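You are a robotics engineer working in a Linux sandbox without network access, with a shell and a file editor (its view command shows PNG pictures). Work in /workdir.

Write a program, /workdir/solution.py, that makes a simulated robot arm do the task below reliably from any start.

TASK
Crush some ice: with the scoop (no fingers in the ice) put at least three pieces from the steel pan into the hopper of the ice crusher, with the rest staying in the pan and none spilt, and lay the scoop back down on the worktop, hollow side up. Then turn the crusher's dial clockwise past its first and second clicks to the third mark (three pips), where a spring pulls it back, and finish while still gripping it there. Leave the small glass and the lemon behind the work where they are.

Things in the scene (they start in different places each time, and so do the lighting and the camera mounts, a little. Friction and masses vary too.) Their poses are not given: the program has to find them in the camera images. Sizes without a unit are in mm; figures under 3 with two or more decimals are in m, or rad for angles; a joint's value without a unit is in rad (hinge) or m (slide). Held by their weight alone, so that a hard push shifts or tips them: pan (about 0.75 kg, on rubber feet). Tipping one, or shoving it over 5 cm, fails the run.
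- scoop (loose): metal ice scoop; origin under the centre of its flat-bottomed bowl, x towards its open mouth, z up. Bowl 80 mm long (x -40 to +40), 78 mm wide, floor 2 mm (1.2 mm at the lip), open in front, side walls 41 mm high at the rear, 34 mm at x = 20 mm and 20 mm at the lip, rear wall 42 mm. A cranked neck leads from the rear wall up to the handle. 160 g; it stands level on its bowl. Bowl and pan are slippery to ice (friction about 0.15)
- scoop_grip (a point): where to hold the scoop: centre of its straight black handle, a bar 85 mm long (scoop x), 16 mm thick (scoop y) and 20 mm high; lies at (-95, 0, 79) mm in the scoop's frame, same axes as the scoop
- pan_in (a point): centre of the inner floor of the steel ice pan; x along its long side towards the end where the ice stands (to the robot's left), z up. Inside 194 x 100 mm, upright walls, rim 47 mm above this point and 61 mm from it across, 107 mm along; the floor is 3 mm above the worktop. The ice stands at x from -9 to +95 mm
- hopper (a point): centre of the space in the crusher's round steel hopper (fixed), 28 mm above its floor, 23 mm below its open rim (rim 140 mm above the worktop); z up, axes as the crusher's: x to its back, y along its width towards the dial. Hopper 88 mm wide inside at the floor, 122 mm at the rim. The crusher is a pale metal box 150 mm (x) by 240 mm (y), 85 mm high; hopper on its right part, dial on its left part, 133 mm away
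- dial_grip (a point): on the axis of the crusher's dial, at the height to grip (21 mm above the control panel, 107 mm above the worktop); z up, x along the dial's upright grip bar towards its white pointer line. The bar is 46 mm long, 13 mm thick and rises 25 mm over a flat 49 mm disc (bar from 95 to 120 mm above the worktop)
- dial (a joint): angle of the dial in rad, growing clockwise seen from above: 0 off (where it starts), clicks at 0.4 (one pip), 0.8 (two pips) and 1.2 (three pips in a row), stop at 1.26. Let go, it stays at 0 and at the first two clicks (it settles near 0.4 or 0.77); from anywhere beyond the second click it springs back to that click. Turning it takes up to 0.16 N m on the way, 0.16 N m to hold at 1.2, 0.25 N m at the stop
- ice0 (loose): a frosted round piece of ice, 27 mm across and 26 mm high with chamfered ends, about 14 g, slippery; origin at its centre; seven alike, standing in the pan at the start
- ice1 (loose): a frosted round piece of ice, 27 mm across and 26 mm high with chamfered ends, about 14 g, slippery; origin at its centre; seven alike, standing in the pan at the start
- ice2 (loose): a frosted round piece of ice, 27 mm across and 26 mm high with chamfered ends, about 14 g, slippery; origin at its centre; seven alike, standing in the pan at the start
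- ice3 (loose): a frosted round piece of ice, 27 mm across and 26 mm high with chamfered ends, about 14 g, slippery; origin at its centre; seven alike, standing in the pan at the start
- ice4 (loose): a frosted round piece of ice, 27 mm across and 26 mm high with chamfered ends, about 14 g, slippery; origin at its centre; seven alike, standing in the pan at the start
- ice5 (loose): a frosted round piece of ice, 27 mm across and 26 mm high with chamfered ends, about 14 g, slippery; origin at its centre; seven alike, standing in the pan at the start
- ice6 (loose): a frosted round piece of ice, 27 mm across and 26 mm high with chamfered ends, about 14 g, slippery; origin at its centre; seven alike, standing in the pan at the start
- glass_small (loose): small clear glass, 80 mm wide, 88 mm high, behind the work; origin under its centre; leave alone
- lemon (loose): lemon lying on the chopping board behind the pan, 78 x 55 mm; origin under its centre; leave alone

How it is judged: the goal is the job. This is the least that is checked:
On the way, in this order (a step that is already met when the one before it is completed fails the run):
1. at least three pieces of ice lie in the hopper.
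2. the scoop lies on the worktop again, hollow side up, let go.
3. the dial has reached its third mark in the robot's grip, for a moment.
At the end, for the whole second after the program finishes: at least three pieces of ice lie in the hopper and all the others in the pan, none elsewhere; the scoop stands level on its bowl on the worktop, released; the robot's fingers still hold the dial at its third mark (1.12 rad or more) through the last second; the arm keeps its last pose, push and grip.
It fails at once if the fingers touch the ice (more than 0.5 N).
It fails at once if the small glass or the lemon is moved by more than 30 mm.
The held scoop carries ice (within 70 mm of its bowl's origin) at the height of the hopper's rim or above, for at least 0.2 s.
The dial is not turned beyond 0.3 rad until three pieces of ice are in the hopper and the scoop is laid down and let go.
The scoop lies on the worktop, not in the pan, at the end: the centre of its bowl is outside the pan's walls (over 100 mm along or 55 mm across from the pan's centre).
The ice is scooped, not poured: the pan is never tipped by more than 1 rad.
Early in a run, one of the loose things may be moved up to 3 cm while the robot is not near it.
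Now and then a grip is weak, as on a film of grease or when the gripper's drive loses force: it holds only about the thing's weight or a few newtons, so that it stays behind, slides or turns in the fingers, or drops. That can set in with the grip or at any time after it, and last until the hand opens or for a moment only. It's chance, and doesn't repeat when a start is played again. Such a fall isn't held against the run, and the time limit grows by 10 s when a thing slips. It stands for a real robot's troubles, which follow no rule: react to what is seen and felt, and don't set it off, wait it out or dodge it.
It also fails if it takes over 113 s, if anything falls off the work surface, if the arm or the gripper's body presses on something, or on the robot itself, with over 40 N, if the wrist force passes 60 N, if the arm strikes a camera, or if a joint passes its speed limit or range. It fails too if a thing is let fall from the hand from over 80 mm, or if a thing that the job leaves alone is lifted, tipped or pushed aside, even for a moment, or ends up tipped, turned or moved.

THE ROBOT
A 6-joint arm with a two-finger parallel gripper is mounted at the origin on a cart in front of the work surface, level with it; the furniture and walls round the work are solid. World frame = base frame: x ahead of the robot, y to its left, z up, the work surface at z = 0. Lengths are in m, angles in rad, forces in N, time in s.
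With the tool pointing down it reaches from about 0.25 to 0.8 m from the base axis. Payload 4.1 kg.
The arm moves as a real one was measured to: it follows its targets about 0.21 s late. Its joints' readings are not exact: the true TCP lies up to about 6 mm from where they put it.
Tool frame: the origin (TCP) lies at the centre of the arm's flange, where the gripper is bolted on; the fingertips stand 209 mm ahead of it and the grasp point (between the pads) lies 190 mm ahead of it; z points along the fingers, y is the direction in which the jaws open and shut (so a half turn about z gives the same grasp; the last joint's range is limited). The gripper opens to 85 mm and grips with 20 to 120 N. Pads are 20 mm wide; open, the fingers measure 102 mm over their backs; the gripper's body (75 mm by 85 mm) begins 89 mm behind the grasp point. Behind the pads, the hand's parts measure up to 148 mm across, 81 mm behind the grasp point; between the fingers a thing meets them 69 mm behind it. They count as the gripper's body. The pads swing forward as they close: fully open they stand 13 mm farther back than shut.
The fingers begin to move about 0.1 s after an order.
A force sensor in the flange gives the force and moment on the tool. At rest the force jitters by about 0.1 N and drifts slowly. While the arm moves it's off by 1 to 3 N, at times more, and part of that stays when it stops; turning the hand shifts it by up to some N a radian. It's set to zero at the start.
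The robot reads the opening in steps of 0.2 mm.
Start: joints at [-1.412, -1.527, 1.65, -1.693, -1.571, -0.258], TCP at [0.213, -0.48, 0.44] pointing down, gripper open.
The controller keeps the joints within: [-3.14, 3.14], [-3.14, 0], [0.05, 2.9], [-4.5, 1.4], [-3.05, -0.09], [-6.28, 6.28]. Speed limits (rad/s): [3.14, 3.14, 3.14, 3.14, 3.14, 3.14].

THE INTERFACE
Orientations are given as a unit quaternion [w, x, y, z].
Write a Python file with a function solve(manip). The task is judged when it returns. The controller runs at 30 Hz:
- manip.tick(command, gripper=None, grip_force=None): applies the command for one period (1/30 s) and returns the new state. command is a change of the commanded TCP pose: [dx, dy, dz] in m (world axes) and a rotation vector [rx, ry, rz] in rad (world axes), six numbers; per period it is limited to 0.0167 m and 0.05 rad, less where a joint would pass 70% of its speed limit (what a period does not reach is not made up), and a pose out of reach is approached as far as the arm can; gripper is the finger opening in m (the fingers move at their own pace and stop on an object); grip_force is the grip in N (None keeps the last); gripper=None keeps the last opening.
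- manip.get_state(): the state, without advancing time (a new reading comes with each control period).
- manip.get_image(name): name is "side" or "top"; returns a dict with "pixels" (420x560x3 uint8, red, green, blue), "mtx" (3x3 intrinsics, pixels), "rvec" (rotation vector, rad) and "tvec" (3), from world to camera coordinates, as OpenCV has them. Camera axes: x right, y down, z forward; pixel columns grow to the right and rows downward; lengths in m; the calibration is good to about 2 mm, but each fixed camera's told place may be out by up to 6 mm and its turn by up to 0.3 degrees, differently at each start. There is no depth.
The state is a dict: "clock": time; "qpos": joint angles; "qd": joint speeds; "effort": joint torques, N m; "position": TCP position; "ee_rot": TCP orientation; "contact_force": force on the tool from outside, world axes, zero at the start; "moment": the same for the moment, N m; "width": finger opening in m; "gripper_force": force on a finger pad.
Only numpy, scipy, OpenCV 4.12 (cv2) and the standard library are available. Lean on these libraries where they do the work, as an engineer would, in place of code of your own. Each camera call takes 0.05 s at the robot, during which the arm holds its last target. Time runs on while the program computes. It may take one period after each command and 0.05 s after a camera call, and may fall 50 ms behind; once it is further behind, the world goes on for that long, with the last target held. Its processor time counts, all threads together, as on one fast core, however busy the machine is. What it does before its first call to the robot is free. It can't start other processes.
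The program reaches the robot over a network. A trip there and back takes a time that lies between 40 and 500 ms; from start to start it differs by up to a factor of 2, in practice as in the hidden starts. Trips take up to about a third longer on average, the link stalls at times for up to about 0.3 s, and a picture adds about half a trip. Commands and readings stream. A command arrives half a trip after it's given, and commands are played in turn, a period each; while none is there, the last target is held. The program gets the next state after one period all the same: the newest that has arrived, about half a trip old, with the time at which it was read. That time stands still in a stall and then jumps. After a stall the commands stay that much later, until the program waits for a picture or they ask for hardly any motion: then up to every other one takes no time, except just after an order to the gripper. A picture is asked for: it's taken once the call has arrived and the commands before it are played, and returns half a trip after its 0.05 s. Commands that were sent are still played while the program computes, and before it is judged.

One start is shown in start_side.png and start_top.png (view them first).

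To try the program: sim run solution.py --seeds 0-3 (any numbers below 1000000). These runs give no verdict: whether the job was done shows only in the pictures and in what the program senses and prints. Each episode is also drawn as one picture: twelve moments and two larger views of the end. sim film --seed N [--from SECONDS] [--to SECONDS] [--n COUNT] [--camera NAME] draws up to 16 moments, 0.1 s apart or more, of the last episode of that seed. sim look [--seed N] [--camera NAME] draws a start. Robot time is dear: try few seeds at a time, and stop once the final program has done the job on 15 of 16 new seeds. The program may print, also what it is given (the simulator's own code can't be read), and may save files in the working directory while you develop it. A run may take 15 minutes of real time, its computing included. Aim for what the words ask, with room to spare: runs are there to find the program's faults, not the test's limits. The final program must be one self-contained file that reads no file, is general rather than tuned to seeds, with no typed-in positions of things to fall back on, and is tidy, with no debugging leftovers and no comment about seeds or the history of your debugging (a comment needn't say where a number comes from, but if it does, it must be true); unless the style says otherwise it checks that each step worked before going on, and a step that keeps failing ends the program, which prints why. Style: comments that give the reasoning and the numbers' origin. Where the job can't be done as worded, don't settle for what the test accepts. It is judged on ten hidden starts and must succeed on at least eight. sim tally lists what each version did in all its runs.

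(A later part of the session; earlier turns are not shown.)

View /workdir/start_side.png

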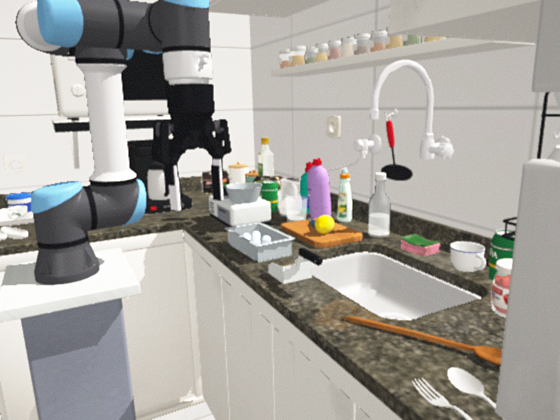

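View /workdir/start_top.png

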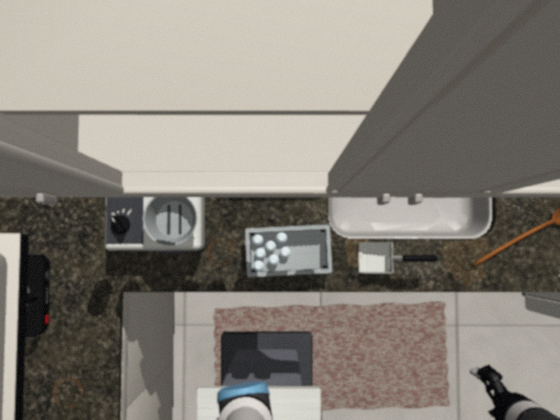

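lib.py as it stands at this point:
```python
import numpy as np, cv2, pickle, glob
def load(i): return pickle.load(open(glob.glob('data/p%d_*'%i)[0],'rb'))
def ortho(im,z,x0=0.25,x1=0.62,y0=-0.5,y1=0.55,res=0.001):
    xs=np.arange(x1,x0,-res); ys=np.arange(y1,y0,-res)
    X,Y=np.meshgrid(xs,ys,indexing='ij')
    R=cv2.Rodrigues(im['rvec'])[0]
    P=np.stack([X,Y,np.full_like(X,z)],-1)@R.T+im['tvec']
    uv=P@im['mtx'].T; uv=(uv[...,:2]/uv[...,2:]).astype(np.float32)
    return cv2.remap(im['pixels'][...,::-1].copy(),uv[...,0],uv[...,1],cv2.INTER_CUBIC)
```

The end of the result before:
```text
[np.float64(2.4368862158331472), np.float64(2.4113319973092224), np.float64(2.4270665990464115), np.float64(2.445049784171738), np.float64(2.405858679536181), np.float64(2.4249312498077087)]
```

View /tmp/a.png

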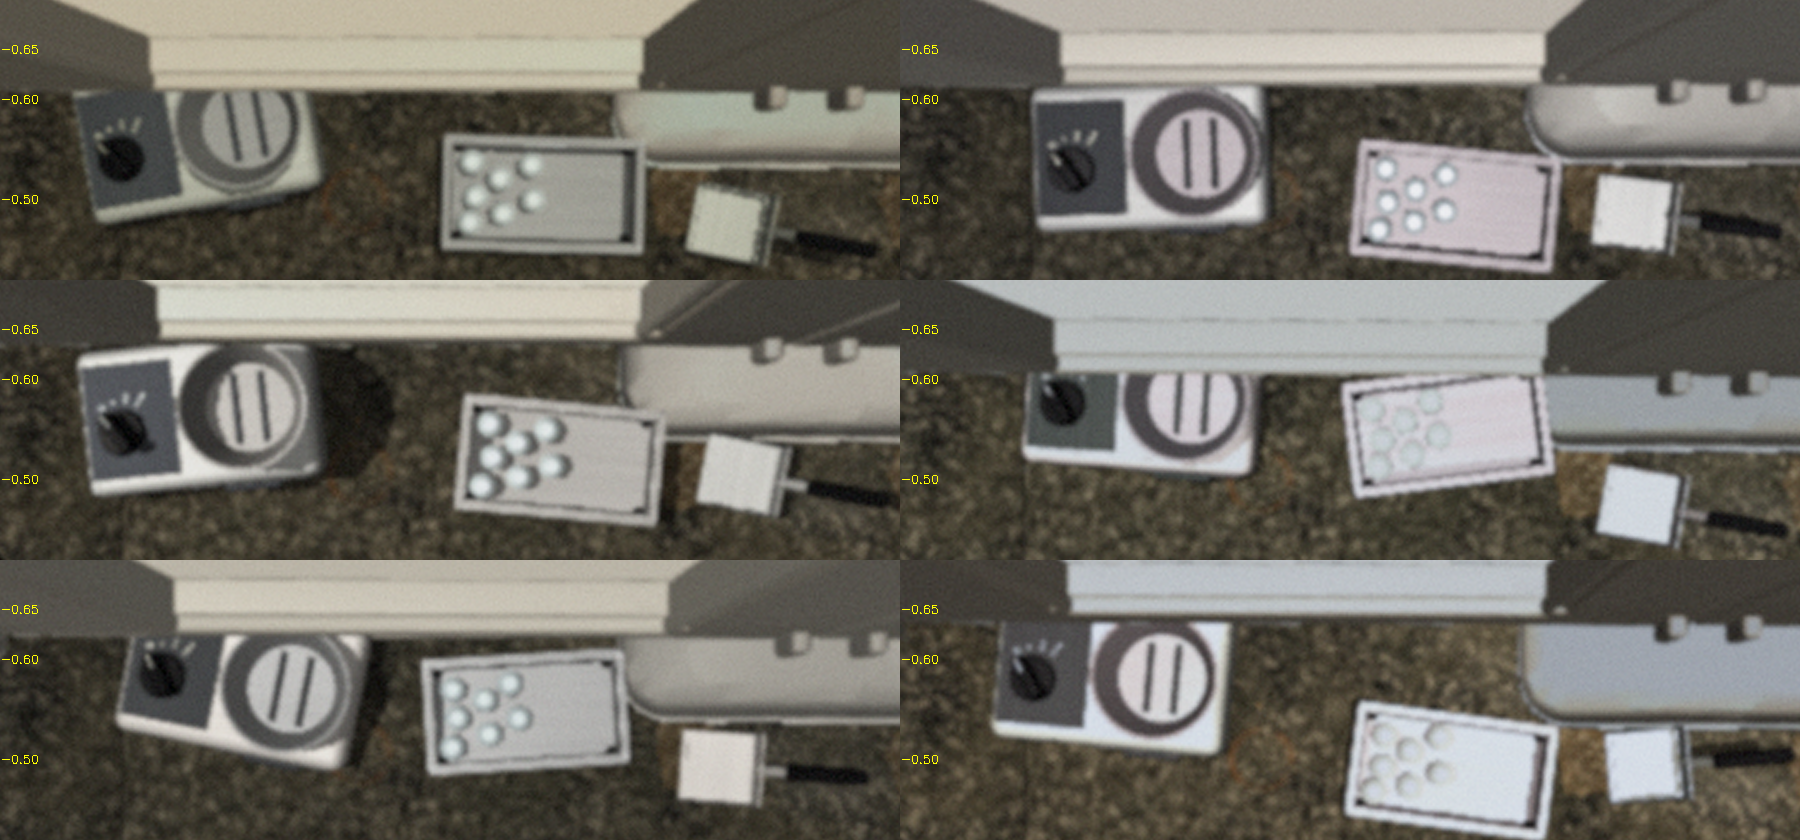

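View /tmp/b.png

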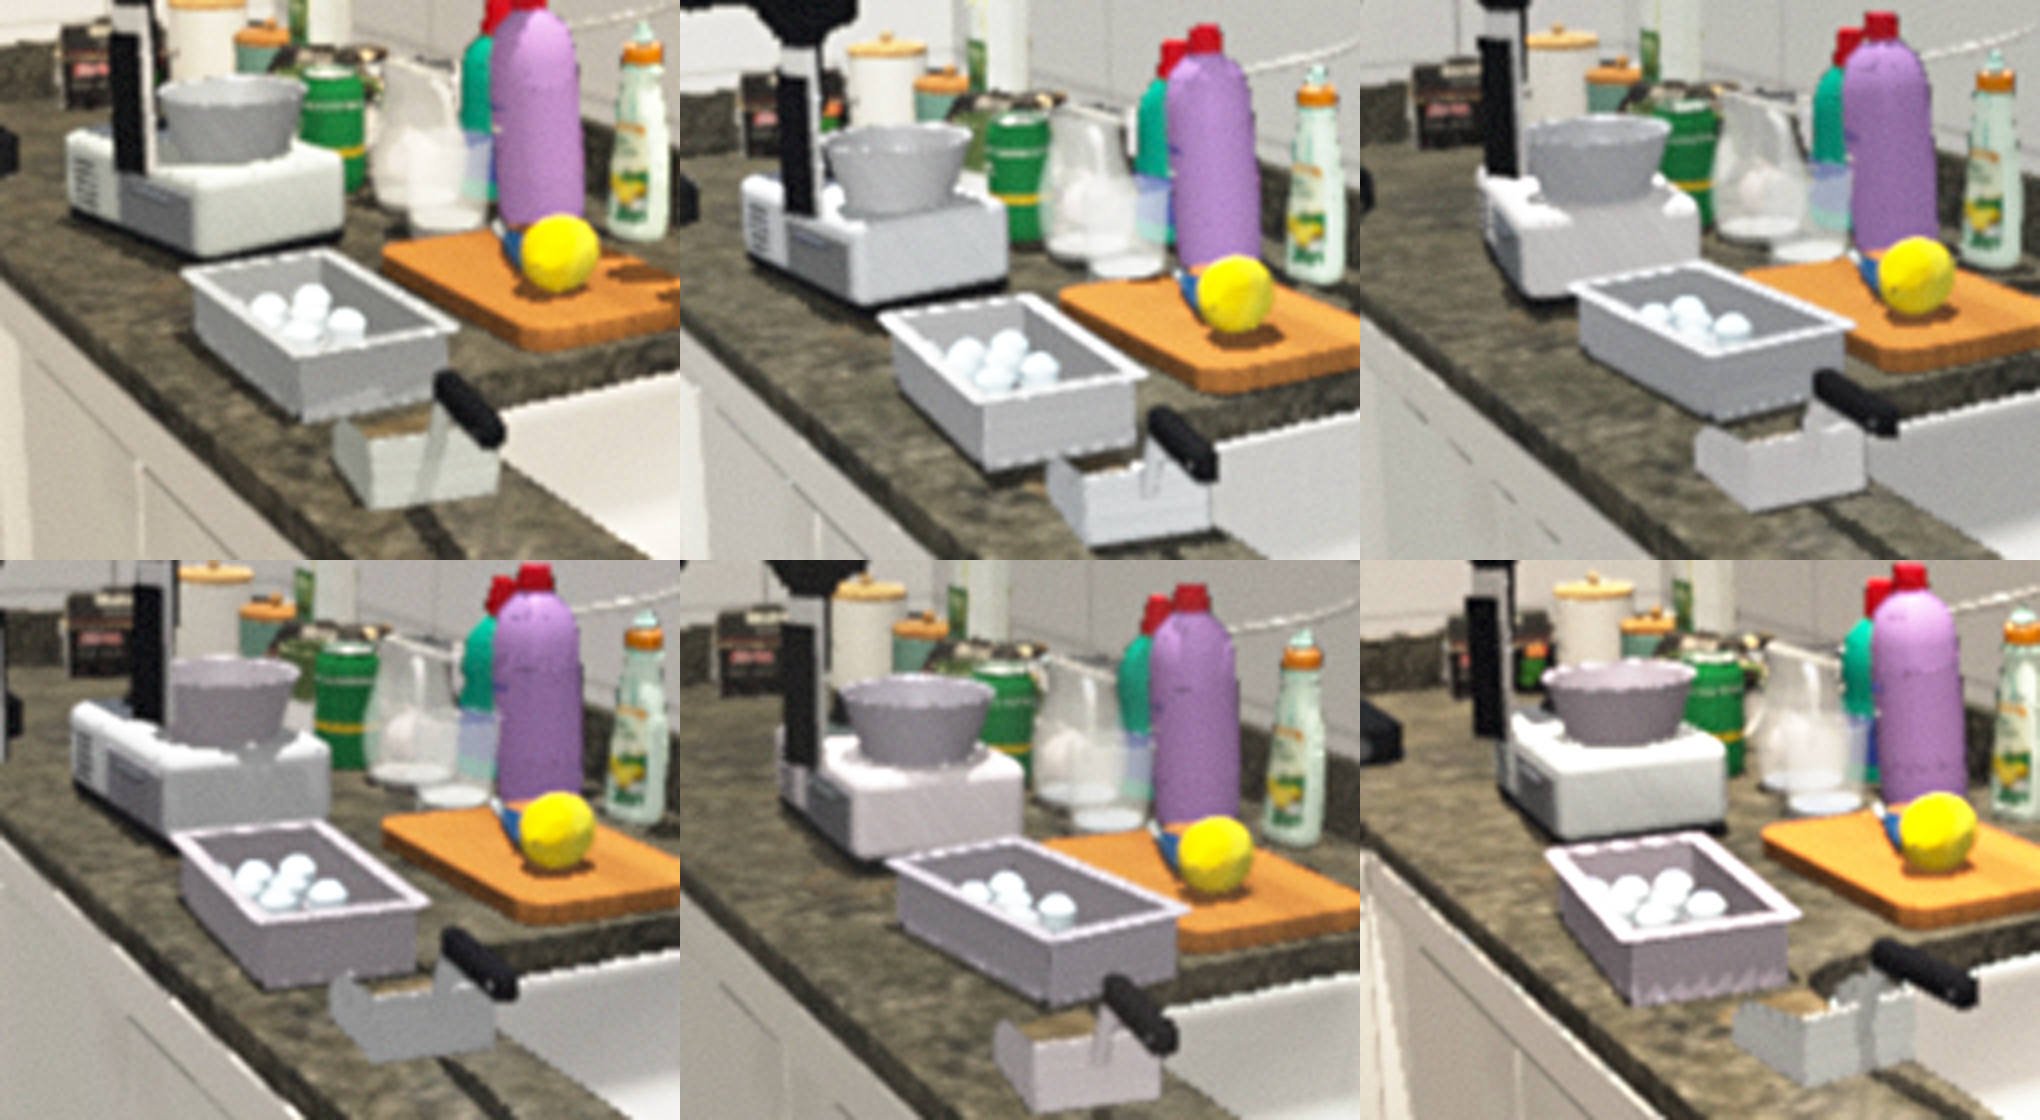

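```bash
cd /workdir; which gcc g++ cc clang; python3 -c "
from lib import *
def avg(d):
    im=dict(d['top'][0]); im['pixels']=np.mean([i['pixels'] for i in d['top']],0).astype(np.uint8); return im
o=[]
for i,(x,y) in [(3,(.545,.22)),(1,(.565,.265)),(2,(.575,.23))]:
    a=ortho(avg(load(i)),0.086,x0=x-.09,x1=x+.09,y0=y-.15,y1=y+.15,res=.0003)
    o.append(a[:600,:1000])
a=ortho(avg(load(2)),0.0,x0=.39,x1=.57,y0=-.52,y1=-.22,res=.0003);o.append(a[:600,:1000])
cv2.imwrite('/tmp/a.png',np.vstack([np.hstack(o[:2]),np.hstack(o[2:])]))
"
```

View /tmp/a.png

```text
which: no gcc in (/usr/local/sbin:/usr/local/bin:/usr/sbin:/usr/bin:/sbin:/bin)
which: no g++ in (/usr/local/sbin:/usr/local/bin:/usr/sbin:/usr/bin:/sbin:/bin)
which: no cc in (/usr/local/sbin:/usr/local/bin:/usr/sbin:/usr/bin:/sbin:/bin)
which: no clang in (/usr/local/sbin:/usr/local/bin:/usr/sbin:/usr/bin:/sbin:/bin)
```

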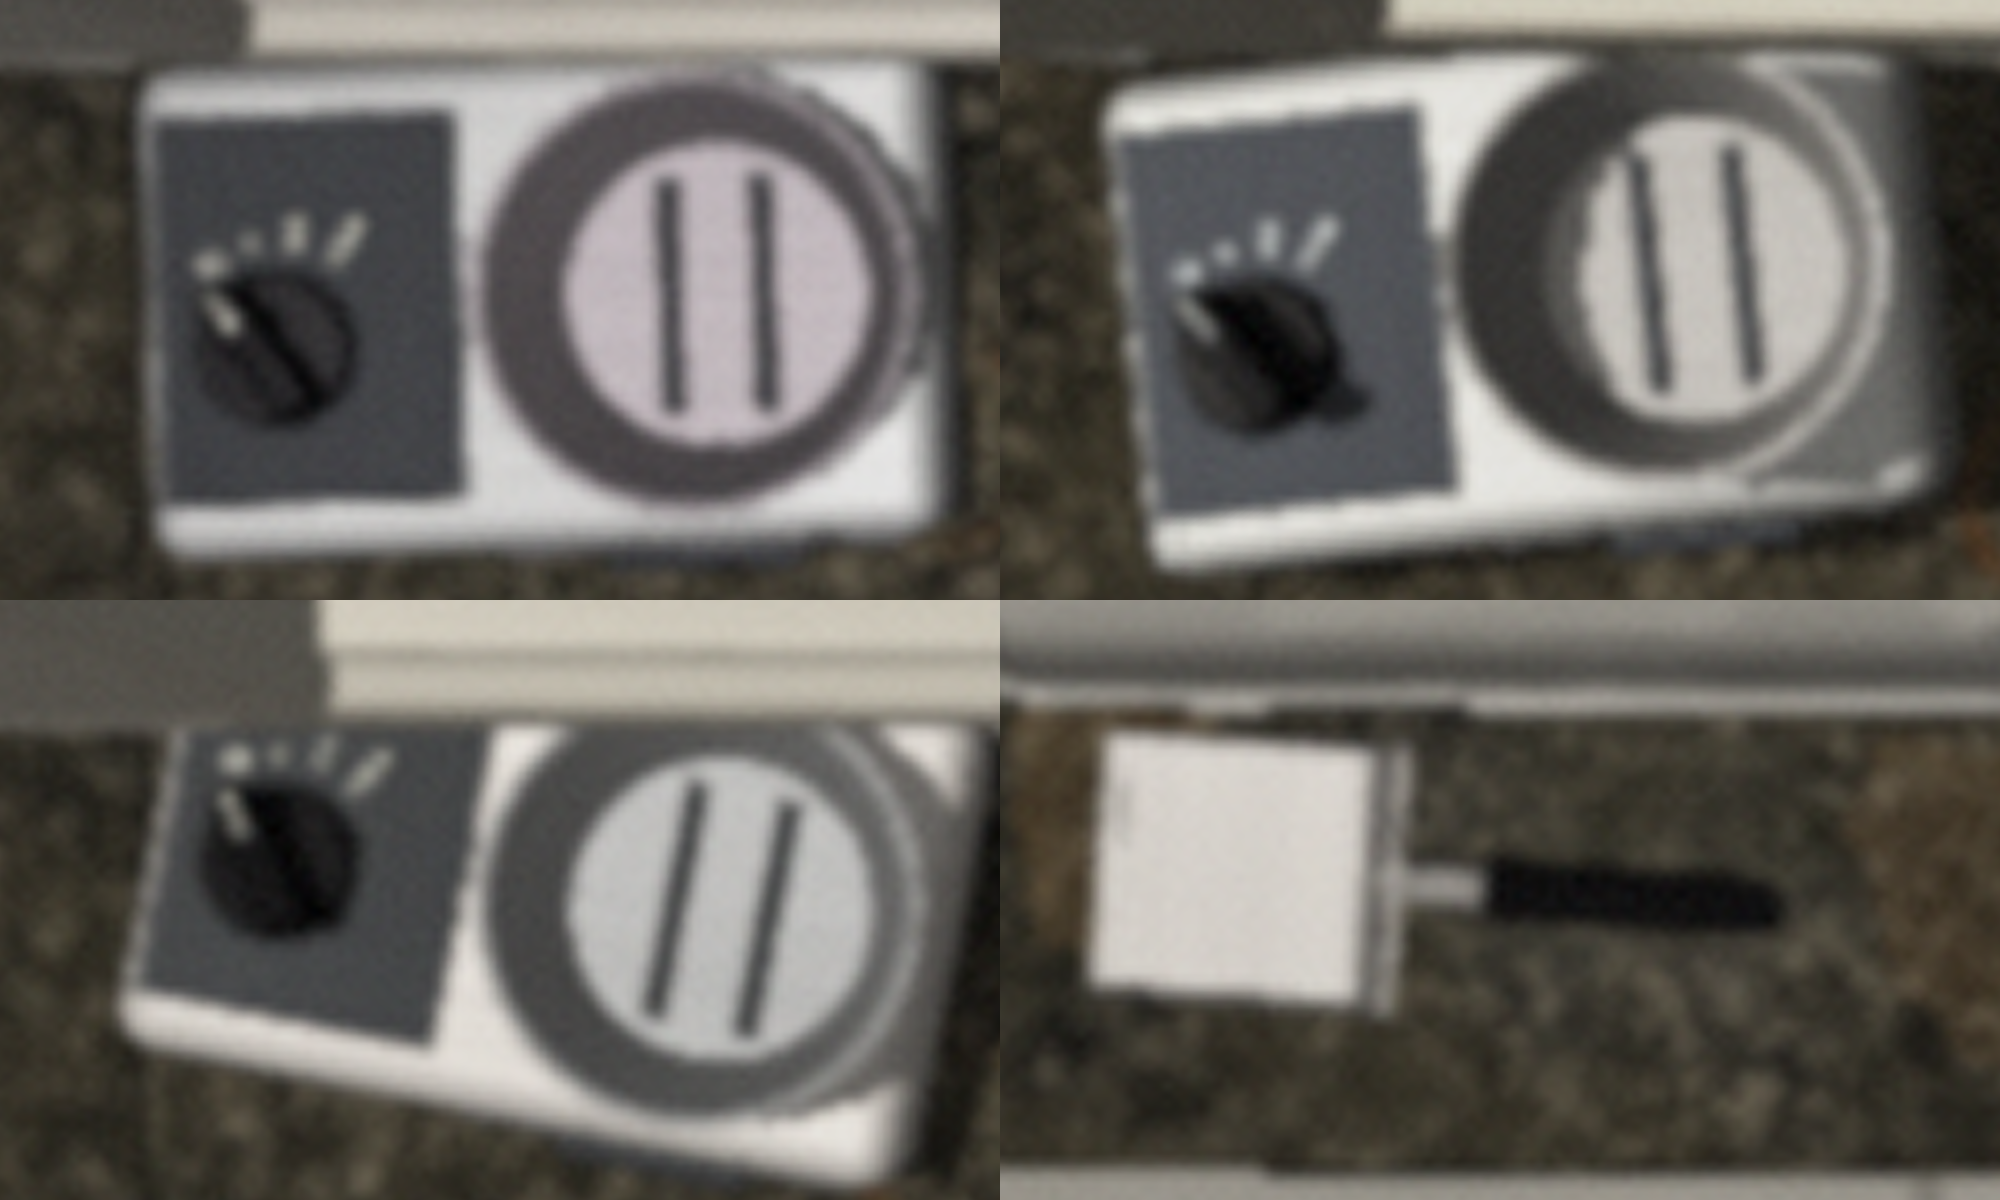

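```bash
cd /workdir; cat > vis.py <<'E'
import cv2
import numpy as np
from scipy.ndimage import map_coordinates
from scipy.optimize import least_squares
from scipy.spatial.transform import Rotation

# ---- Sizes from the task description (m) ----
PAN_FLOOR, PAN_RIM = 0.003, 0.050            # heights above the worktop
PAN_IN = np.array([0.097, 0.050])            # half sizes inside
PAN_OUT = np.array([0.107, 0.061])           # half sizes over the rim
HOPPER_FLOOR, HOPPER_RIM = 0.089, 0.140
PANEL_Z, DISC_Z, BAR_Z = 0.086, 0.095, 0.120
BOWL_HALF_WIDTH = 0.039
LIP = np.array([0.040, 0.0, 0.0])            # scoop frame
GRIP = np.array([-0.095, 0.0, 0.079])        # scoop frame
ICE_RADIUS = 0.0135
BOWL = np.array([[x, y, z] for y in (-BOWL_HALF_WIDTH, BOWL_HALF_WIDTH)
                 for x, z in ((0.04, 0), (0.04, 0.02), (0.02, 0.034), (-0.04, 0.042), (-0.04, 0))])

# ---- The crusher's face, measured in top views; origin on the hopper's axis ----
DIAL_XY = np.array([-0.014, 0.132])
DIAL_OFF_YAW = 0.66                          # direction of the bar at "off"
PANEL_X, PANEL_Y = 0.0575, (0.0775, 0.168)
SLOT_X, SLOT_Y, SLOT_HALF_WIDTH = 0.033, 0.014, 0.003

# The part of the worktop that the arm can reach: x from, x to, y from, y to.
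REACH = (0.30, 0.72, -0.65, 0.60)


class Failure(Exception):
    """A step that could not be done; the message says why."""


def pose(xyz=(0, 0, 0), yaw=0.0, pitch=0.0):
    """4x4 pose. A positive pitch lowers the frame's x axis (the scoop's mouth)."""
    T = np.eye(4)
    T[:3, :3] = Rotation.from_euler("ZY", [yaw, pitch]).as_matrix()
    T[:3, 3] = xyz
    return T


def flat(p):
    """Pose on the worktop from (x, y, yaw)."""
    return pose((p[0], p[1], 0), p[2])


def apply(T, points):
    return np.asarray(points, float) @ T[:3, :3].T + T[:3, 3]


def yaw_of(T):
    return np.arctan2(T[1, 0], T[0, 0])


class View:
    """One picture, with its camera model."""

    def __init__(self, image):
        self.rgb = image["pixels"].astype(np.float32)
        self.grey = cv2.GaussianBlur(self.rgb.mean(axis=2), (0, 0), 0.5)
        self.K = np.asarray(image["mtx"])
        self.R = cv2.Rodrigues(np.asarray(image["rvec"], float))[0]
        self.t = np.asarray(image["tvec"], float).ravel()

    def project(self, points):
        q = (points @ self.R.T + self.t) @ self.K.T
        return q[..., :2] / q[..., 2:]

    def plan(self, picture, T, xs, ys):
        """The picture resampled on the xy plane of pose T; rows follow xs, columns ys."""
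        X, Y = np.meshgrid(xs, ys, indexing="ij")
        uv = self.project(apply(T, np.dstack([X, Y, np.zeros_like(X)]))).astype(np.float32)
        return cv2.remap(picture, uv[..., 0], uv[..., 1], cv2.INTER_LINEAR, borderMode=cv2.BORDER_REPLICATE)


# A model is an array of short 3D edges (n, 2, 3), each with the brighter side on its left from above.

def edges(corners, closed=False, step=0.005):
    corners = np.asarray(corners, float)
    if closed:
        corners = np.vstack([corners, corners[:1]])
    parts = []
    for a, b in zip(corners[:-1], corners[1:]):
        line = np.linspace(a, b, max(1, round(np.linalg.norm(b - a) / step)) + 1)
        parts.append(np.stack([line[:-1], line[1:]], axis=1))
    return np.concatenate(parts)


def ring(centre, radius, z):
    """Circle, bright inside (dark inside for a negative radius)."""
    a = np.sign(radius) * np.linspace(0, 2 * np.pi, round(abs(radius) * 1200), endpoint=False)
    return edges(np.c_[centre[0] + radius * np.cos(a), centre[1] + radius * np.sin(a), np.full(len(a), z)], True)


def dark_bar(x0, x1, y, half_width, z):
    return np.concatenate([edges([(x0, y + half_width, z), (x1, y + half_width, z)]),
                           edges([(x1, y - half_width, z), (x0, y - half_width, z)])])


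def pan_model():
    a, b = PAN_OUT
    return edges([(a, b, PAN_RIM), (-a, b, PAN_RIM), (-a, -b, PAN_RIM), (a, -b, PAN_RIM)], closed=True)


def crusher_model():
    near, far = PANEL_Y
    return np.concatenate([
        edges([(PANEL_X, far, PANEL_Z), (PANEL_X, near, PANEL_Z), (-PANEL_X, near, PANEL_Z), (-PANEL_X, far, PANEL_Z)]),
        edges([(-0.075, 0.160, 0.08), (-0.075, -0.050, 0.08)]),
        dark_bar(-SLOT_X, SLOT_X, SLOT_Y, SLOT_HALF_WIDTH, HOPPER_FLOOR),
        dark_bar(-SLOT_X, SLOT_X, -SLOT_Y, SLOT_HALF_WIDTH, HOPPER_FLOOR),
        ring((0, 0), 0.045, HOPPER_FLOOR),
        ring(DIAL_XY, -0.0245, DISC_Z)])


def scoop_model(view, T, handle=True):
    """The bowl is convex, so its outline is the hull of its corners as seen at pose T."""
    hull = cv2.convexHull(view.project(apply(T, BOWL)).astype(np.float32), clockwise=True, returnPoints=False)
    model = edges(BOWL[hull.ravel()], closed=True)
    if handle:
        model = np.concatenate([model, dark_bar(-0.130, -0.058, 0, 0.008, 0.084)])
    return model


def search(view, model, z, yaws, region=REACH, res=0.003):
    """Coarse (x, y, yaw): correlates edge directions, so that the lighting hardly matters."""
    xs, ys = np.arange(region[0], region[1], res), np.arange(region[2], region[3], res)
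    plan = cv2.GaussianBlur(np.log(view.plan(view.grey, pose((0, 0, z)), xs, ys) + 20), (0, 0), 1.0)
    g = np.dstack(np.gradient(plan))
    g /= np.linalg.norm(g, axis=2, keepdims=True) + 0.08
    best = (-np.inf, None)
    for yaw in yaws:
        e = apply(pose(yaw=yaw), model)[..., :2]
        along = e[:, 1] - e[:, 0]
        cell = np.round(e.mean(axis=1) / res).astype(int)
        low = np.minimum(cell.min(axis=0), 0)
        kernel = np.zeros((*(np.maximum(cell.max(axis=0), 0) - low + 1), 2), np.float32)
        np.add.at(kernel, tuple((cell - low).T), np.c_[-along[:, 1], along[:, 0]])
        score = sum(cv2.filter2D(g[..., k], -1, kernel[..., k], anchor=(-int(low[1]), -int(low[0])),
                                 borderType=cv2.BORDER_CONSTANT) for k in (0, 1))
        i, j = np.unravel_index(score.argmax(), score.shape)
        if score[i, j] > best[0]:
            best = (score[i, j], np.array([xs[i], ys[j], yaw]))
    return best[1]


def refine(view, model, to_pose, p, reaches=(3.0, 2.0, 1.5)):
    """Pulls the model onto the nearest edges. Returns its parameters and the share of edges that fit."""
    for reach in reaches:
        uv = view.project(apply(to_pose(p), model))
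        mid, along = uv.mean(axis=1), uv[:, 1] - uv[:, 0]
        normal = np.c_[along[:, 1], -along[:, 0]] / (np.linalg.norm(along, axis=1, keepdims=True) + 1e-9)
        s = np.arange(-reach - 0.5, reach + 0.51, 0.125)
        at = mid[:, None] + s[None, :, None] * normal[:, None]
        profile = map_coordinates(view.grey, [at[..., 1], at[..., 0]], order=1, mode="nearest")
        slope = profile[:, 8:] - profile[:, :-8]                 # grey levels per pixel
        peak = slope.max(axis=1)
        crest = np.maximum(slope - 0.6 * peak[:, None], 0) + 1e-9
        found = mid + normal * ((crest * s[4:-4]).sum(axis=1) / crest.sum(axis=1))[:, None]
        weight = np.clip((peak - 3) / 12, 0, 1)                  # the pixel noise is about 2.5 levels

        def miss(q):
            return ((view.project(apply(to_pose(q), model.mean(axis=1))) - found) * normal).sum(axis=1)

        p = least_squares(lambda q: weight * miss(q), p, loss="cauchy", f_scale=0.4, x_scale="jac", max_nfev=12).x
    return p, np.mean((weight > 0.2) & (np.abs(miss(p)) < 0.8))


def find_pan(view):
    p = search(view, pan_model(), PAN_RIM, np.pi / 2 + np.arange(-0.48, 0.49, 0.06))
    return refine(view, pan_model(), flat, p)


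def find_crusher(view):
    p = search(view, crusher_model(), PANEL_Z, np.arange(-0.45, 0.46, 0.05))
    return refine(view, crusher_model(), flat, p)


def find_scoop(view, region=REACH):
    below_camera = flat((*(-view.R.T @ view.t)[:2], 0))
    p = search(view, scoop_model(view, below_camera), 0.025, np.pi / 2 + np.arange(-0.8, 0.81, 0.08), region)
    p, _ = refine(view, scoop_model(view, flat(p)), flat, p, (4.0, 3.0))
    return refine(view, scoop_model(view, flat(p)), flat, p)
E
cat > tv.py <<'E'
from lib import *; from vis import *; import time
def draw(v,items,box=(90,175,480,300),k=4):
    a=cv2.resize(v.rgb[box[1]:box[3],box[0]:box[2],::-1].astype(np.uint8),None,fx=k,fy=k,interpolation=cv2.INTER_CUBIC)
    for m,T in items:
        for u in v.project(apply(T,m.mean(1))):
            cv2.circle(a,tuple(np.round((u-box[:2]+.5)*k-.5).astype(int).tolist()),1,(0,0,255),-1)
    return a
if __name__=='__main__':
  o=[]
  for i in range(6):
    for im in load(i)['top'][:2]:
        v=View(im);t=time.time()
        a=find_pan(v);b=find_crusher(v);c=find_scoop(v)
        print(i,*[(np.round(x[0],4).tolist(),round(float(x[1]),2)) for x in (a,b,c)],round(time.time()-t,2))
    o.append(draw(v,[(pan_model(),flat(a[0])),(crusher_model(),flat(b[0])),(scoop_model(v,flat(c[0])),flat(c[0]))],k=3))
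  cv2.imwrite('/tmp/a.png',np.hstack([np.vstack(o[:3]),np.vstack(o[3:])]))
E
python3 tv.py
```

View /tmp/a.png

```text
0 ([0.5045, -0.0963, 1.5451], 0.97) ([0.5773, 0.2099, 0.1758], 0.81) ([0.4731, -0.3009, 1.3705], 0.82) 0.47
0 ([0.5045, -0.0963, 1.5445], 0.99) ([0.5773, 0.21, 0.1761], 0.86) ([0.4731, -0.3013, 1.3699], 0.84) 0.45
1 ([0.5202, -0.1134, 1.4791], 0.96) ([0.5747, 0.206, 0.0988], 0.95) ([0.5025, -0.3125, 1.391], 0.69) 0.48
1 ([0.5202, -0.1134, 1.4794], 0.97) ([0.5747, 0.206, 0.0997], 0.94) ([0.5025, -0.3124, 1.3931], 0.7) 0.47
2 ([0.5494, -0.0779, 1.6304], 0.99) ([0.5729, 0.1631, -0.2028], 0.9) ([0.4894, -0.2896, 1.5144], 0.74) 0.47
2 ([0.5494, -0.0779, 1.6303], 0.99) ([0.5729, 0.1631, -0.2024], 0.91) ([0.4894, -0.2896, 1.5139], 0.68) 0.47
3 ([0.4919, -0.1086, 1.4762], 0.98) ([0.5476, 0.1545, 0.031], 0.93) ([0.482, -0.3038, 1.4608], 0.61) 0.48
3 ([0.4919, -0.1087, 1.4758], 0.98) ([0.5476, 0.1545, 0.0309], 0.93) ([0.4819, -0.3038, 1.4605], 0.59) 0.5
4 ([0.552, -0.1008, 1.6942], 0.81) ([0.5824, 0.1627, -0.0749], 0.75) ([0.4708, -0.3014, 1.4064], 0.58) 0.48
4 ([0.552, -0.1007, 1.6947], 0.81) ([0.5824, 0.1627, -0.0746], 0.75) ([0.4708, -0.3014, 1.4064], 0.57) 0.49
5 ([0.4882, -0.1049, 1.4395], 0.99) ([0.5848, 0.193, -0.0955], 0.87) ([0.4999, -0.3091, 1.5919], 0.63) 0.49
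5 ([0.4882, -0.105, 1.4392], 0.99) ([0.5848, 0.193, -0.0956], 0.87) ([0.4999, -0.3092, 1.5892], 0.6) 0.47
```

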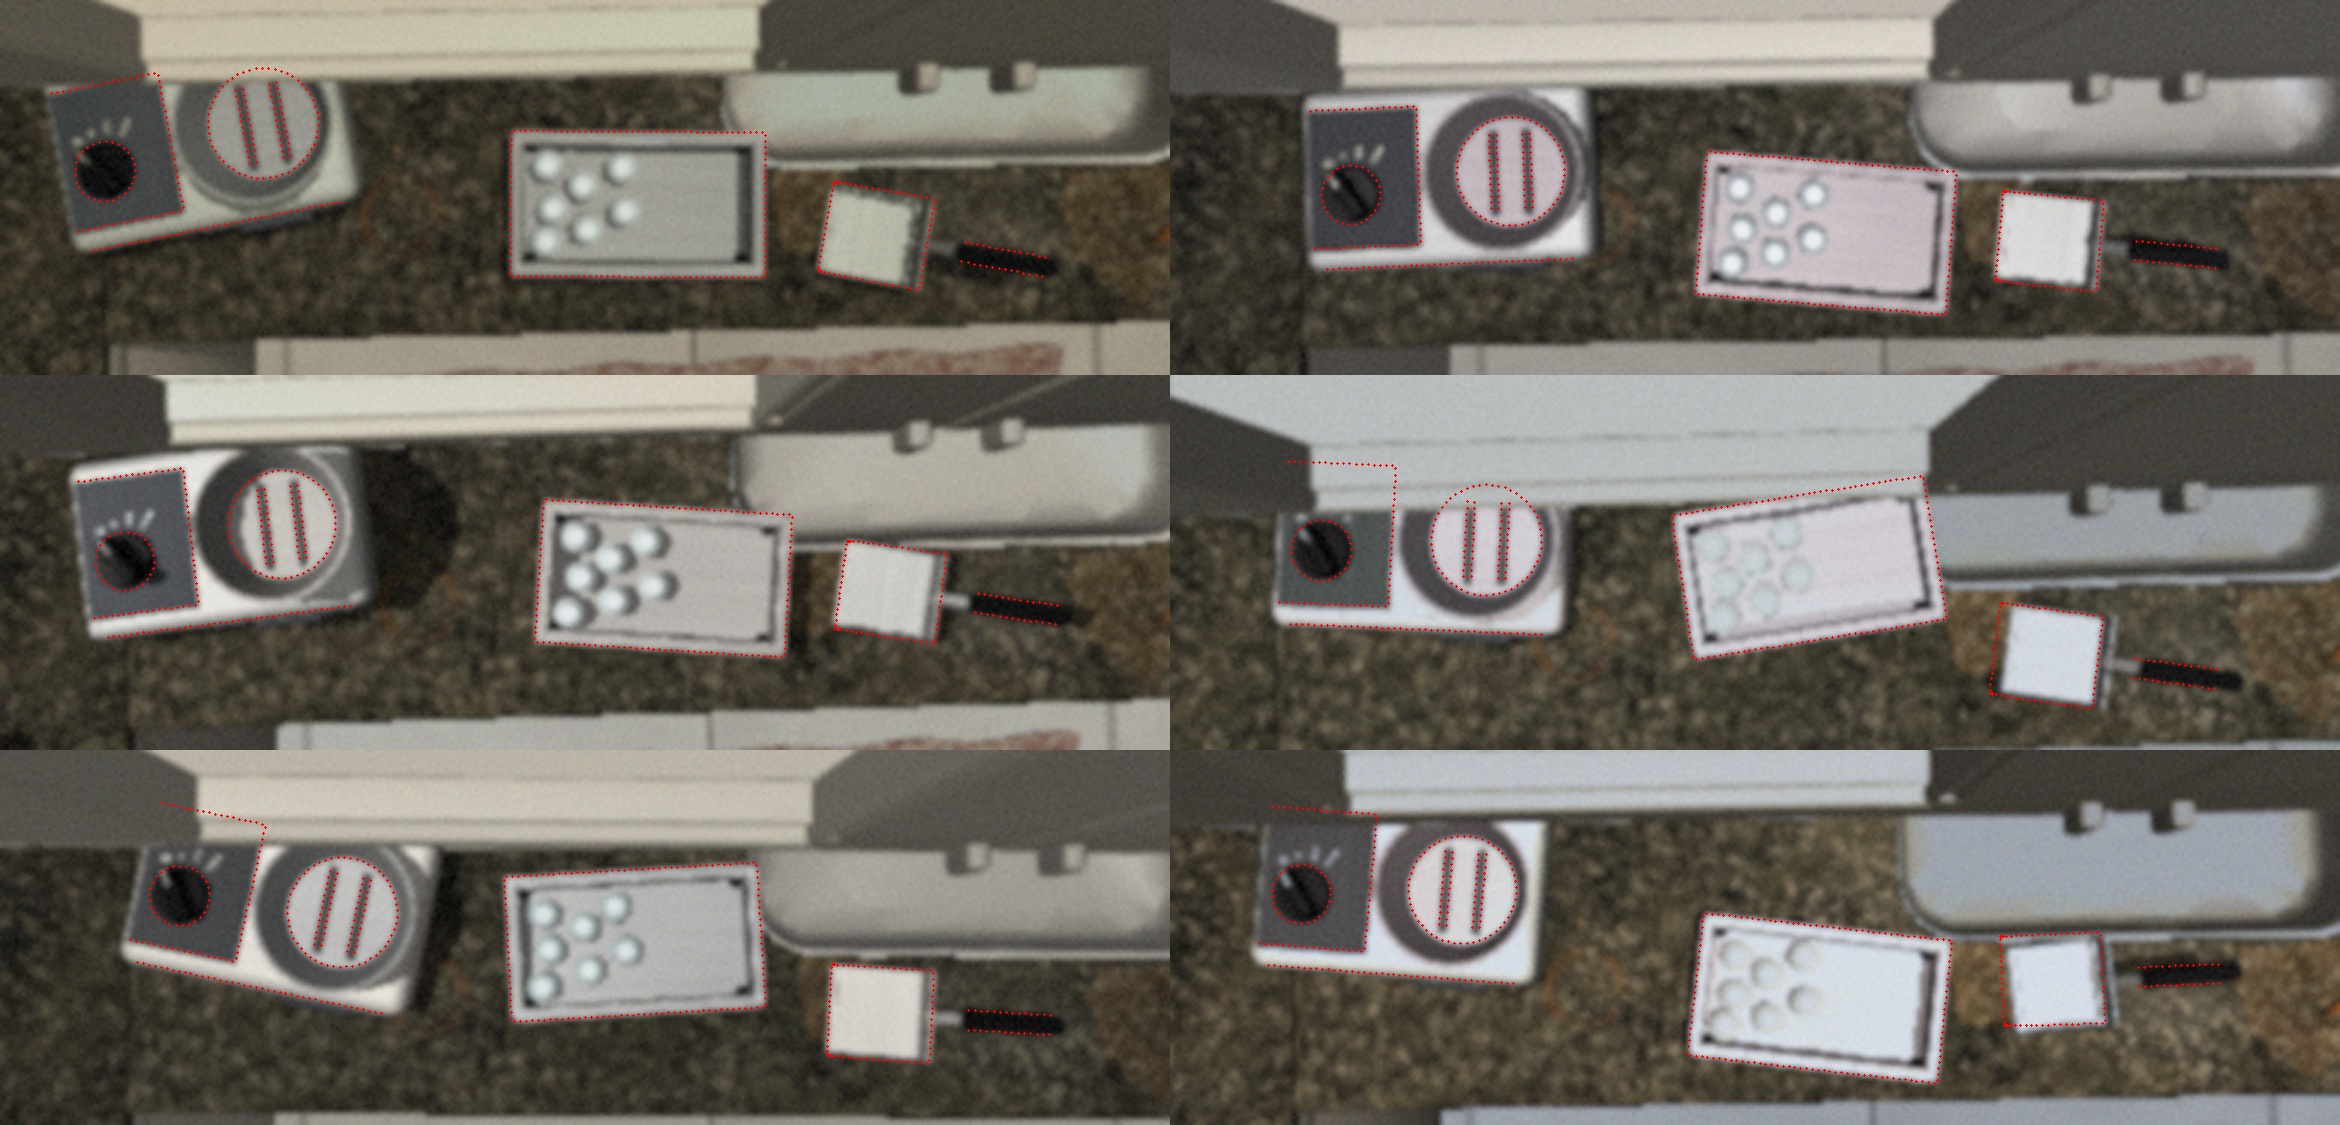

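```bash
cd /workdir; python3 - <<'E'
s=open('vis.py').read()
a=s.index('def scoop_model'); b=s.index('def search')
s=s[:a]+'''def scoop_model(view, T, handle=True, rear=False):
    """The bowl is convex, so its outline is the hull of its corners as seen at pose T.

    The rear edge is for the coarse search only: the wall's top and foot are easily confused."""
    hull = cv2.convexHull(view.project(apply(T, BOWL)).astype(np.float32), clockwise=True, returnPoints=False)
    model = edges(BOWL[hull.ravel()], closed=True)
    if not rear:
        model = model[model[..., 0].max(axis=1) > -0.035]
    if handle:
        model = np.concatenate([model, dark_bar(-0.130, -0.058, 0, 0.008, 0.084)])
    return model


'''+s[b:]
s=s.replace("scoop_model(view, below_camera), 0.025","scoop_model(view, below_camera, rear=True), 0.02").replace("flat, p, (4.0, 3.0))","flat, p, (5.0, 3.0))")
open('vis.py','w').write(s)
E
python3 tv.py
cat > arm.py <<'E'


DT = 1 / 30
GRASP_DEPTH = 0.190                          # flange to grasp point


class Arm:
    """Streams smooth moves of the grasp point and keeps track of the commanded pose."""

    def __init__(self, manip):
        self.manip = manip
        self.state = manip.get_state()
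        self.target = self.measured()

    def measured(self):
        T = np.eye(4)
        T[:3, :3] = Rotation.from_quat(self.state["ee_rot"], scalar_first=True).as_matrix()
        T[:3, 3] = self.state["position"]
        return T @ pose((0, 0, GRASP_DEPTH))

    def step(self, T, **gripper):
        old, new = (X @ pose((0, 0, -GRASP_DEPTH)) for X in (self.target, T))
        turn = Rotation.from_matrix(new[:3, :3] @ old[:3, :3].T).as_rotvec()
        self.state = self.manip.tick(np.r_[new[:3, 3] - old[:3, 3], turn], **gripper)
        self.target = T

    def wait(self, seconds, **gripper):
        for _ in range(max(1, round(seconds / DT))):
            self.step(self.target, **gripper)
            gripper = {}

    def move(self, goal, frame=np.eye(4), speed=0.25, spin=0.8, least=0.3):
        start = self.target @ frame
        shift = goal[:3, 3] - start[:3, 3]
        turn = Rotation.from_matrix(goal[:3, :3] @ start[:3, :3].T).as_rotvec()
        n = int(np.ceil(max(np.linalg.norm(shift) / speed * 1.5, np.linalg.norm(turn) / spin * 1.5, least) / DT))
        for k in range(1, n + 1):
            s = (k / n) ** 2 * (3 - 2 * k / n)
            T = np.eye(4)
            T[:3, :3] = Rotation.from_rotvec(s * turn).as_matrix() @ start[:3, :3]
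            T[:3, 3] = start[:3, 3] + s * shift
            self.step(T @ np.linalg.inv(frame))

    def settle(self):
        for _ in range(60):
            self.step(self.target)
            if np.linalg.norm(self.measured()[:3, 3] - self.target[:3, 3]) < 0.0004 and np.abs(self.state["qd"]).max() < 0.01:
                return

    def look(self, name="top"):
        return View(self.manip.get_image(name))
E
cat > log.py <<'E'

import pickle, os, time
class Spy:
    def __init__(s,m): s.m=m; s.log=[]; s.ims=[]; s.marks=[]
    def tick(s,c,**k):
        st=s.m.tick(c,**k); s.log.append(dict(st,cmd=np.array(c),**k)); return st
    def get_state(s): return s.m.get_state()
    def get_image(s,n):
        im=s.m.get_image(n); s.ims.append(dict(im,name=n,k=len(s.log),state=s.m.get_state())); return im
    def mark(s,t): s.marks.append((len(s.log),t))
_solve=solve
def solve(m):
    spy=Spy(m)
    try: _solve(spy)
    finally:
        n=len(os.listdir('runs'))
        name='runs/r%03d_%d.pkl'%(n,np.random.default_rng().integers(1e4))
        pickle.dump(dict(log=spy.log,ims=spy.ims,marks=spy.marks),open(name,'wb')); print(name)
E
cat > e1.py <<'E'

def solve(m):
    a=Arm(m); v=a.look()
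    pan=flat(find_pan(v)[0]); sc=flat(find_scoop(v)[0])
    DOWN=np.diag([-1.,1,-1,1])
    G=pose(GRIP,0,-0.25)@DOWN      # hand in the scoop frame
    up=pose((0,0,0.08))
    a.move(up@sc@G); a.settle(); v=a.look(); a.look('side')
    sc2=find_scoop(v); print(sc2); sc=flat(sc2[0])
    a.move(sc@G,speed=.15); a.settle(); a.look(); m.mark('close')
    a.wait(1.5,gripper=0.0,grip_force=100); v=a.look(); a.look('side'); print(a.state['width'],a.state['gripper_force'])
    s3=find_scoop(v); print(s3)
    S=np.linalg.inv(G); L=S@pose(LIP)
    lip0=a.target@L
    off=lip0[:3,3]-apply(flat(s3[0]),LIP); print('off',off)
    m.mark('lift')
    a.move(pose((0,0,.02))@lip0,L,speed=.1); a.settle(); a.wait(.5); a.look()
    a.move(pose((0,0,.003))@lip0@pose(pitch=.07),L,speed=.1); a.settle(); a.wait(.5)
    def touch():
        f0=np.mean([l['contact_force'] for l in m.log[-10:]],0)
        for i in range(150):
            a.step(pose((0,0,-.003*DT))@a.target)
            if a.state['contact_force'][2]-f0[2]>2: break
        print('touch',(a.measured()@L)[2,3],(a.target@L)[2,3])
        a.wait(1.0)
    m.mark('touch'); touch()
    m.mark('up')
    a.move(pose((0,0,.08))@lip0,L,speed=.15)
    pan=pose(off)@pan
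    Y=-0.004
    a.move(pan@pose((-.022,Y,.08),0,.65),L); a.settle(); a.look(); a.look('side'); m.mark('enter')
    a.move(pan@pose((-.022,Y,.015),0,.65),L,speed=.08); 
    a.move(pan@pose((.012,Y,.008),0,.07),L,speed=.08,spin=.5); a.settle(); a.wait(.5); a.look()
    m.mark('touch2'); touch()
    z=(a.target@L)[2,3]
    f0=a.state['contact_force']
    a.wait(.1)
    z+=0.0008
    m.mark('push')
    x=.012;k=0
    a.move(pan@pose((x,Y,z),0,.07),L);a.wait(1);f0=a.state['contact_force']
    while x<.09:
        x+=.012*DT;k+=1
        a.step(pan@pose((x,Y,z),0,.07)@np.linalg.inv(L))
        f=pan[:3,:3].T@(a.state['contact_force']-f0)
        if k%30==0: a.look()
        if f[0]<-4: break
    print('x',x); a.wait(.7); a.look(); m.mark('tilt')
    a.move(pan@pose((x-.004,Y,z+.035),0,-.25),L,speed=.05,spin=.3); a.settle(); a.look()
    a.move(pan@pose((x-.004,Y,.1),0,-.25),L,speed=.1); a.settle(); a.look(); a.look('side')
E
mkdir -p runs; cat vis.py arm.py e1.py log.py > t.py; sim run t.py --seeds 0
```

```text
0 ([0.5045, -0.0963, 1.5451], 0.97) ([0.5773, 0.2099, 0.1758], 0.81) ([0.4733, -0.3003, 1.3705], 0.89) 0.49
0 ([0.5045, -0.0963, 1.5445], 0.99) ([0.5773, 0.21, 0.1761], 0.86) ([0.4734, -0.3002, 1.3708], 0.88) 0.5
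1 ([0.5202, -0.1134, 1.4791], 0.96) ([0.5747, 0.206, 0.0988], 0.95) ([0.5028, -0.3104, 1.3921], 0.68) 0.48
1 ([0.5202, -0.1134, 1.4794], 0.97) ([0.5747, 0.206, 0.0997], 0.94) ([0.505, -0.3109, 1.3713], 0.76) 0.46
2 ([0.5494, -0.0779, 1.6304], 0.99) ([0.5729, 0.1631, -0.2028], 0.9) ([0.4895, -0.2889, 1.5137], 0.81) 0.45
2 ([0.5494, -0.0779, 1.6303], 0.99) ([0.5729, 0.1631, -0.2024], 0.91) ([0.4894, -0.2889, 1.5141], 0.78) 0.46
3 ([0.4919, -0.1086, 1.4762], 0.98) ([0.5476, 0.1545, 0.031], 0.93) ([0.4821, -0.3031, 1.46], 0.68) 0.46
3 ([0.4919, -0.1087, 1.4758], 0.98) ([0.5476, 0.1545, 0.0309], 0.93) ([0.4821, -0.3031, 1.4601], 0.66) 0.46
4 ([0.552, -0.1008, 1.6942], 0.81) ([0.5824, 0.1627, -0.0749], 0.75) ([0.4692, -0.3114, 1.4066], 0.75) 0.46
4 ([0.552, -0.1007, 1.6947], 0.81) ([0.5824, 0.1627, -0.0746], 0.75) ([0.4692, -0.3114, 1.406], 0.75) 0.46
5 ([0.4882, -0.1049, 1.4395], 0.99) ([0.5848, 0.193, -0.0955], 0.87) ([0.4986, -0.3168, 1.6127], 0.93) 0.46
5 ([0.4882, -0.105, 1.4392], 0.99) ([0.5848, 0.193, -0.0956], 0.87) ([0.4991, -0.3167, 1.6074], 0.87) 0.44
seed 0: ran (38.56 s, 0.57 s of it while the program computed)
  peaks (forces smoothed over 0.04 s; joint_speed as a share of its limit): {'wrist_N': 8.59, 'joint_speed': 0.26}
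  printed:
    (array([ 0.48959622, -0.28894364,  1.51361831]), np.float64(0.8470588235294118))
    0.010428 101.73142369494599
    (array([ 0.49478248, -0.30581417,  1.51173851]), np.float64(0.5529411764705883))
    off [-5.26132335e-03  1.68749016e-02 -4.16333634e-17]
    touch -0.0011795553242760909 -0.0024000000000001936
    touch 0.0018286658370491315 9.999999999972531e-05
    x 0.04839999999999993
    runs/r000_4060.pkl
seed 0 drawn, picture: /workdir/pics/film_7_0.png
1 run
```

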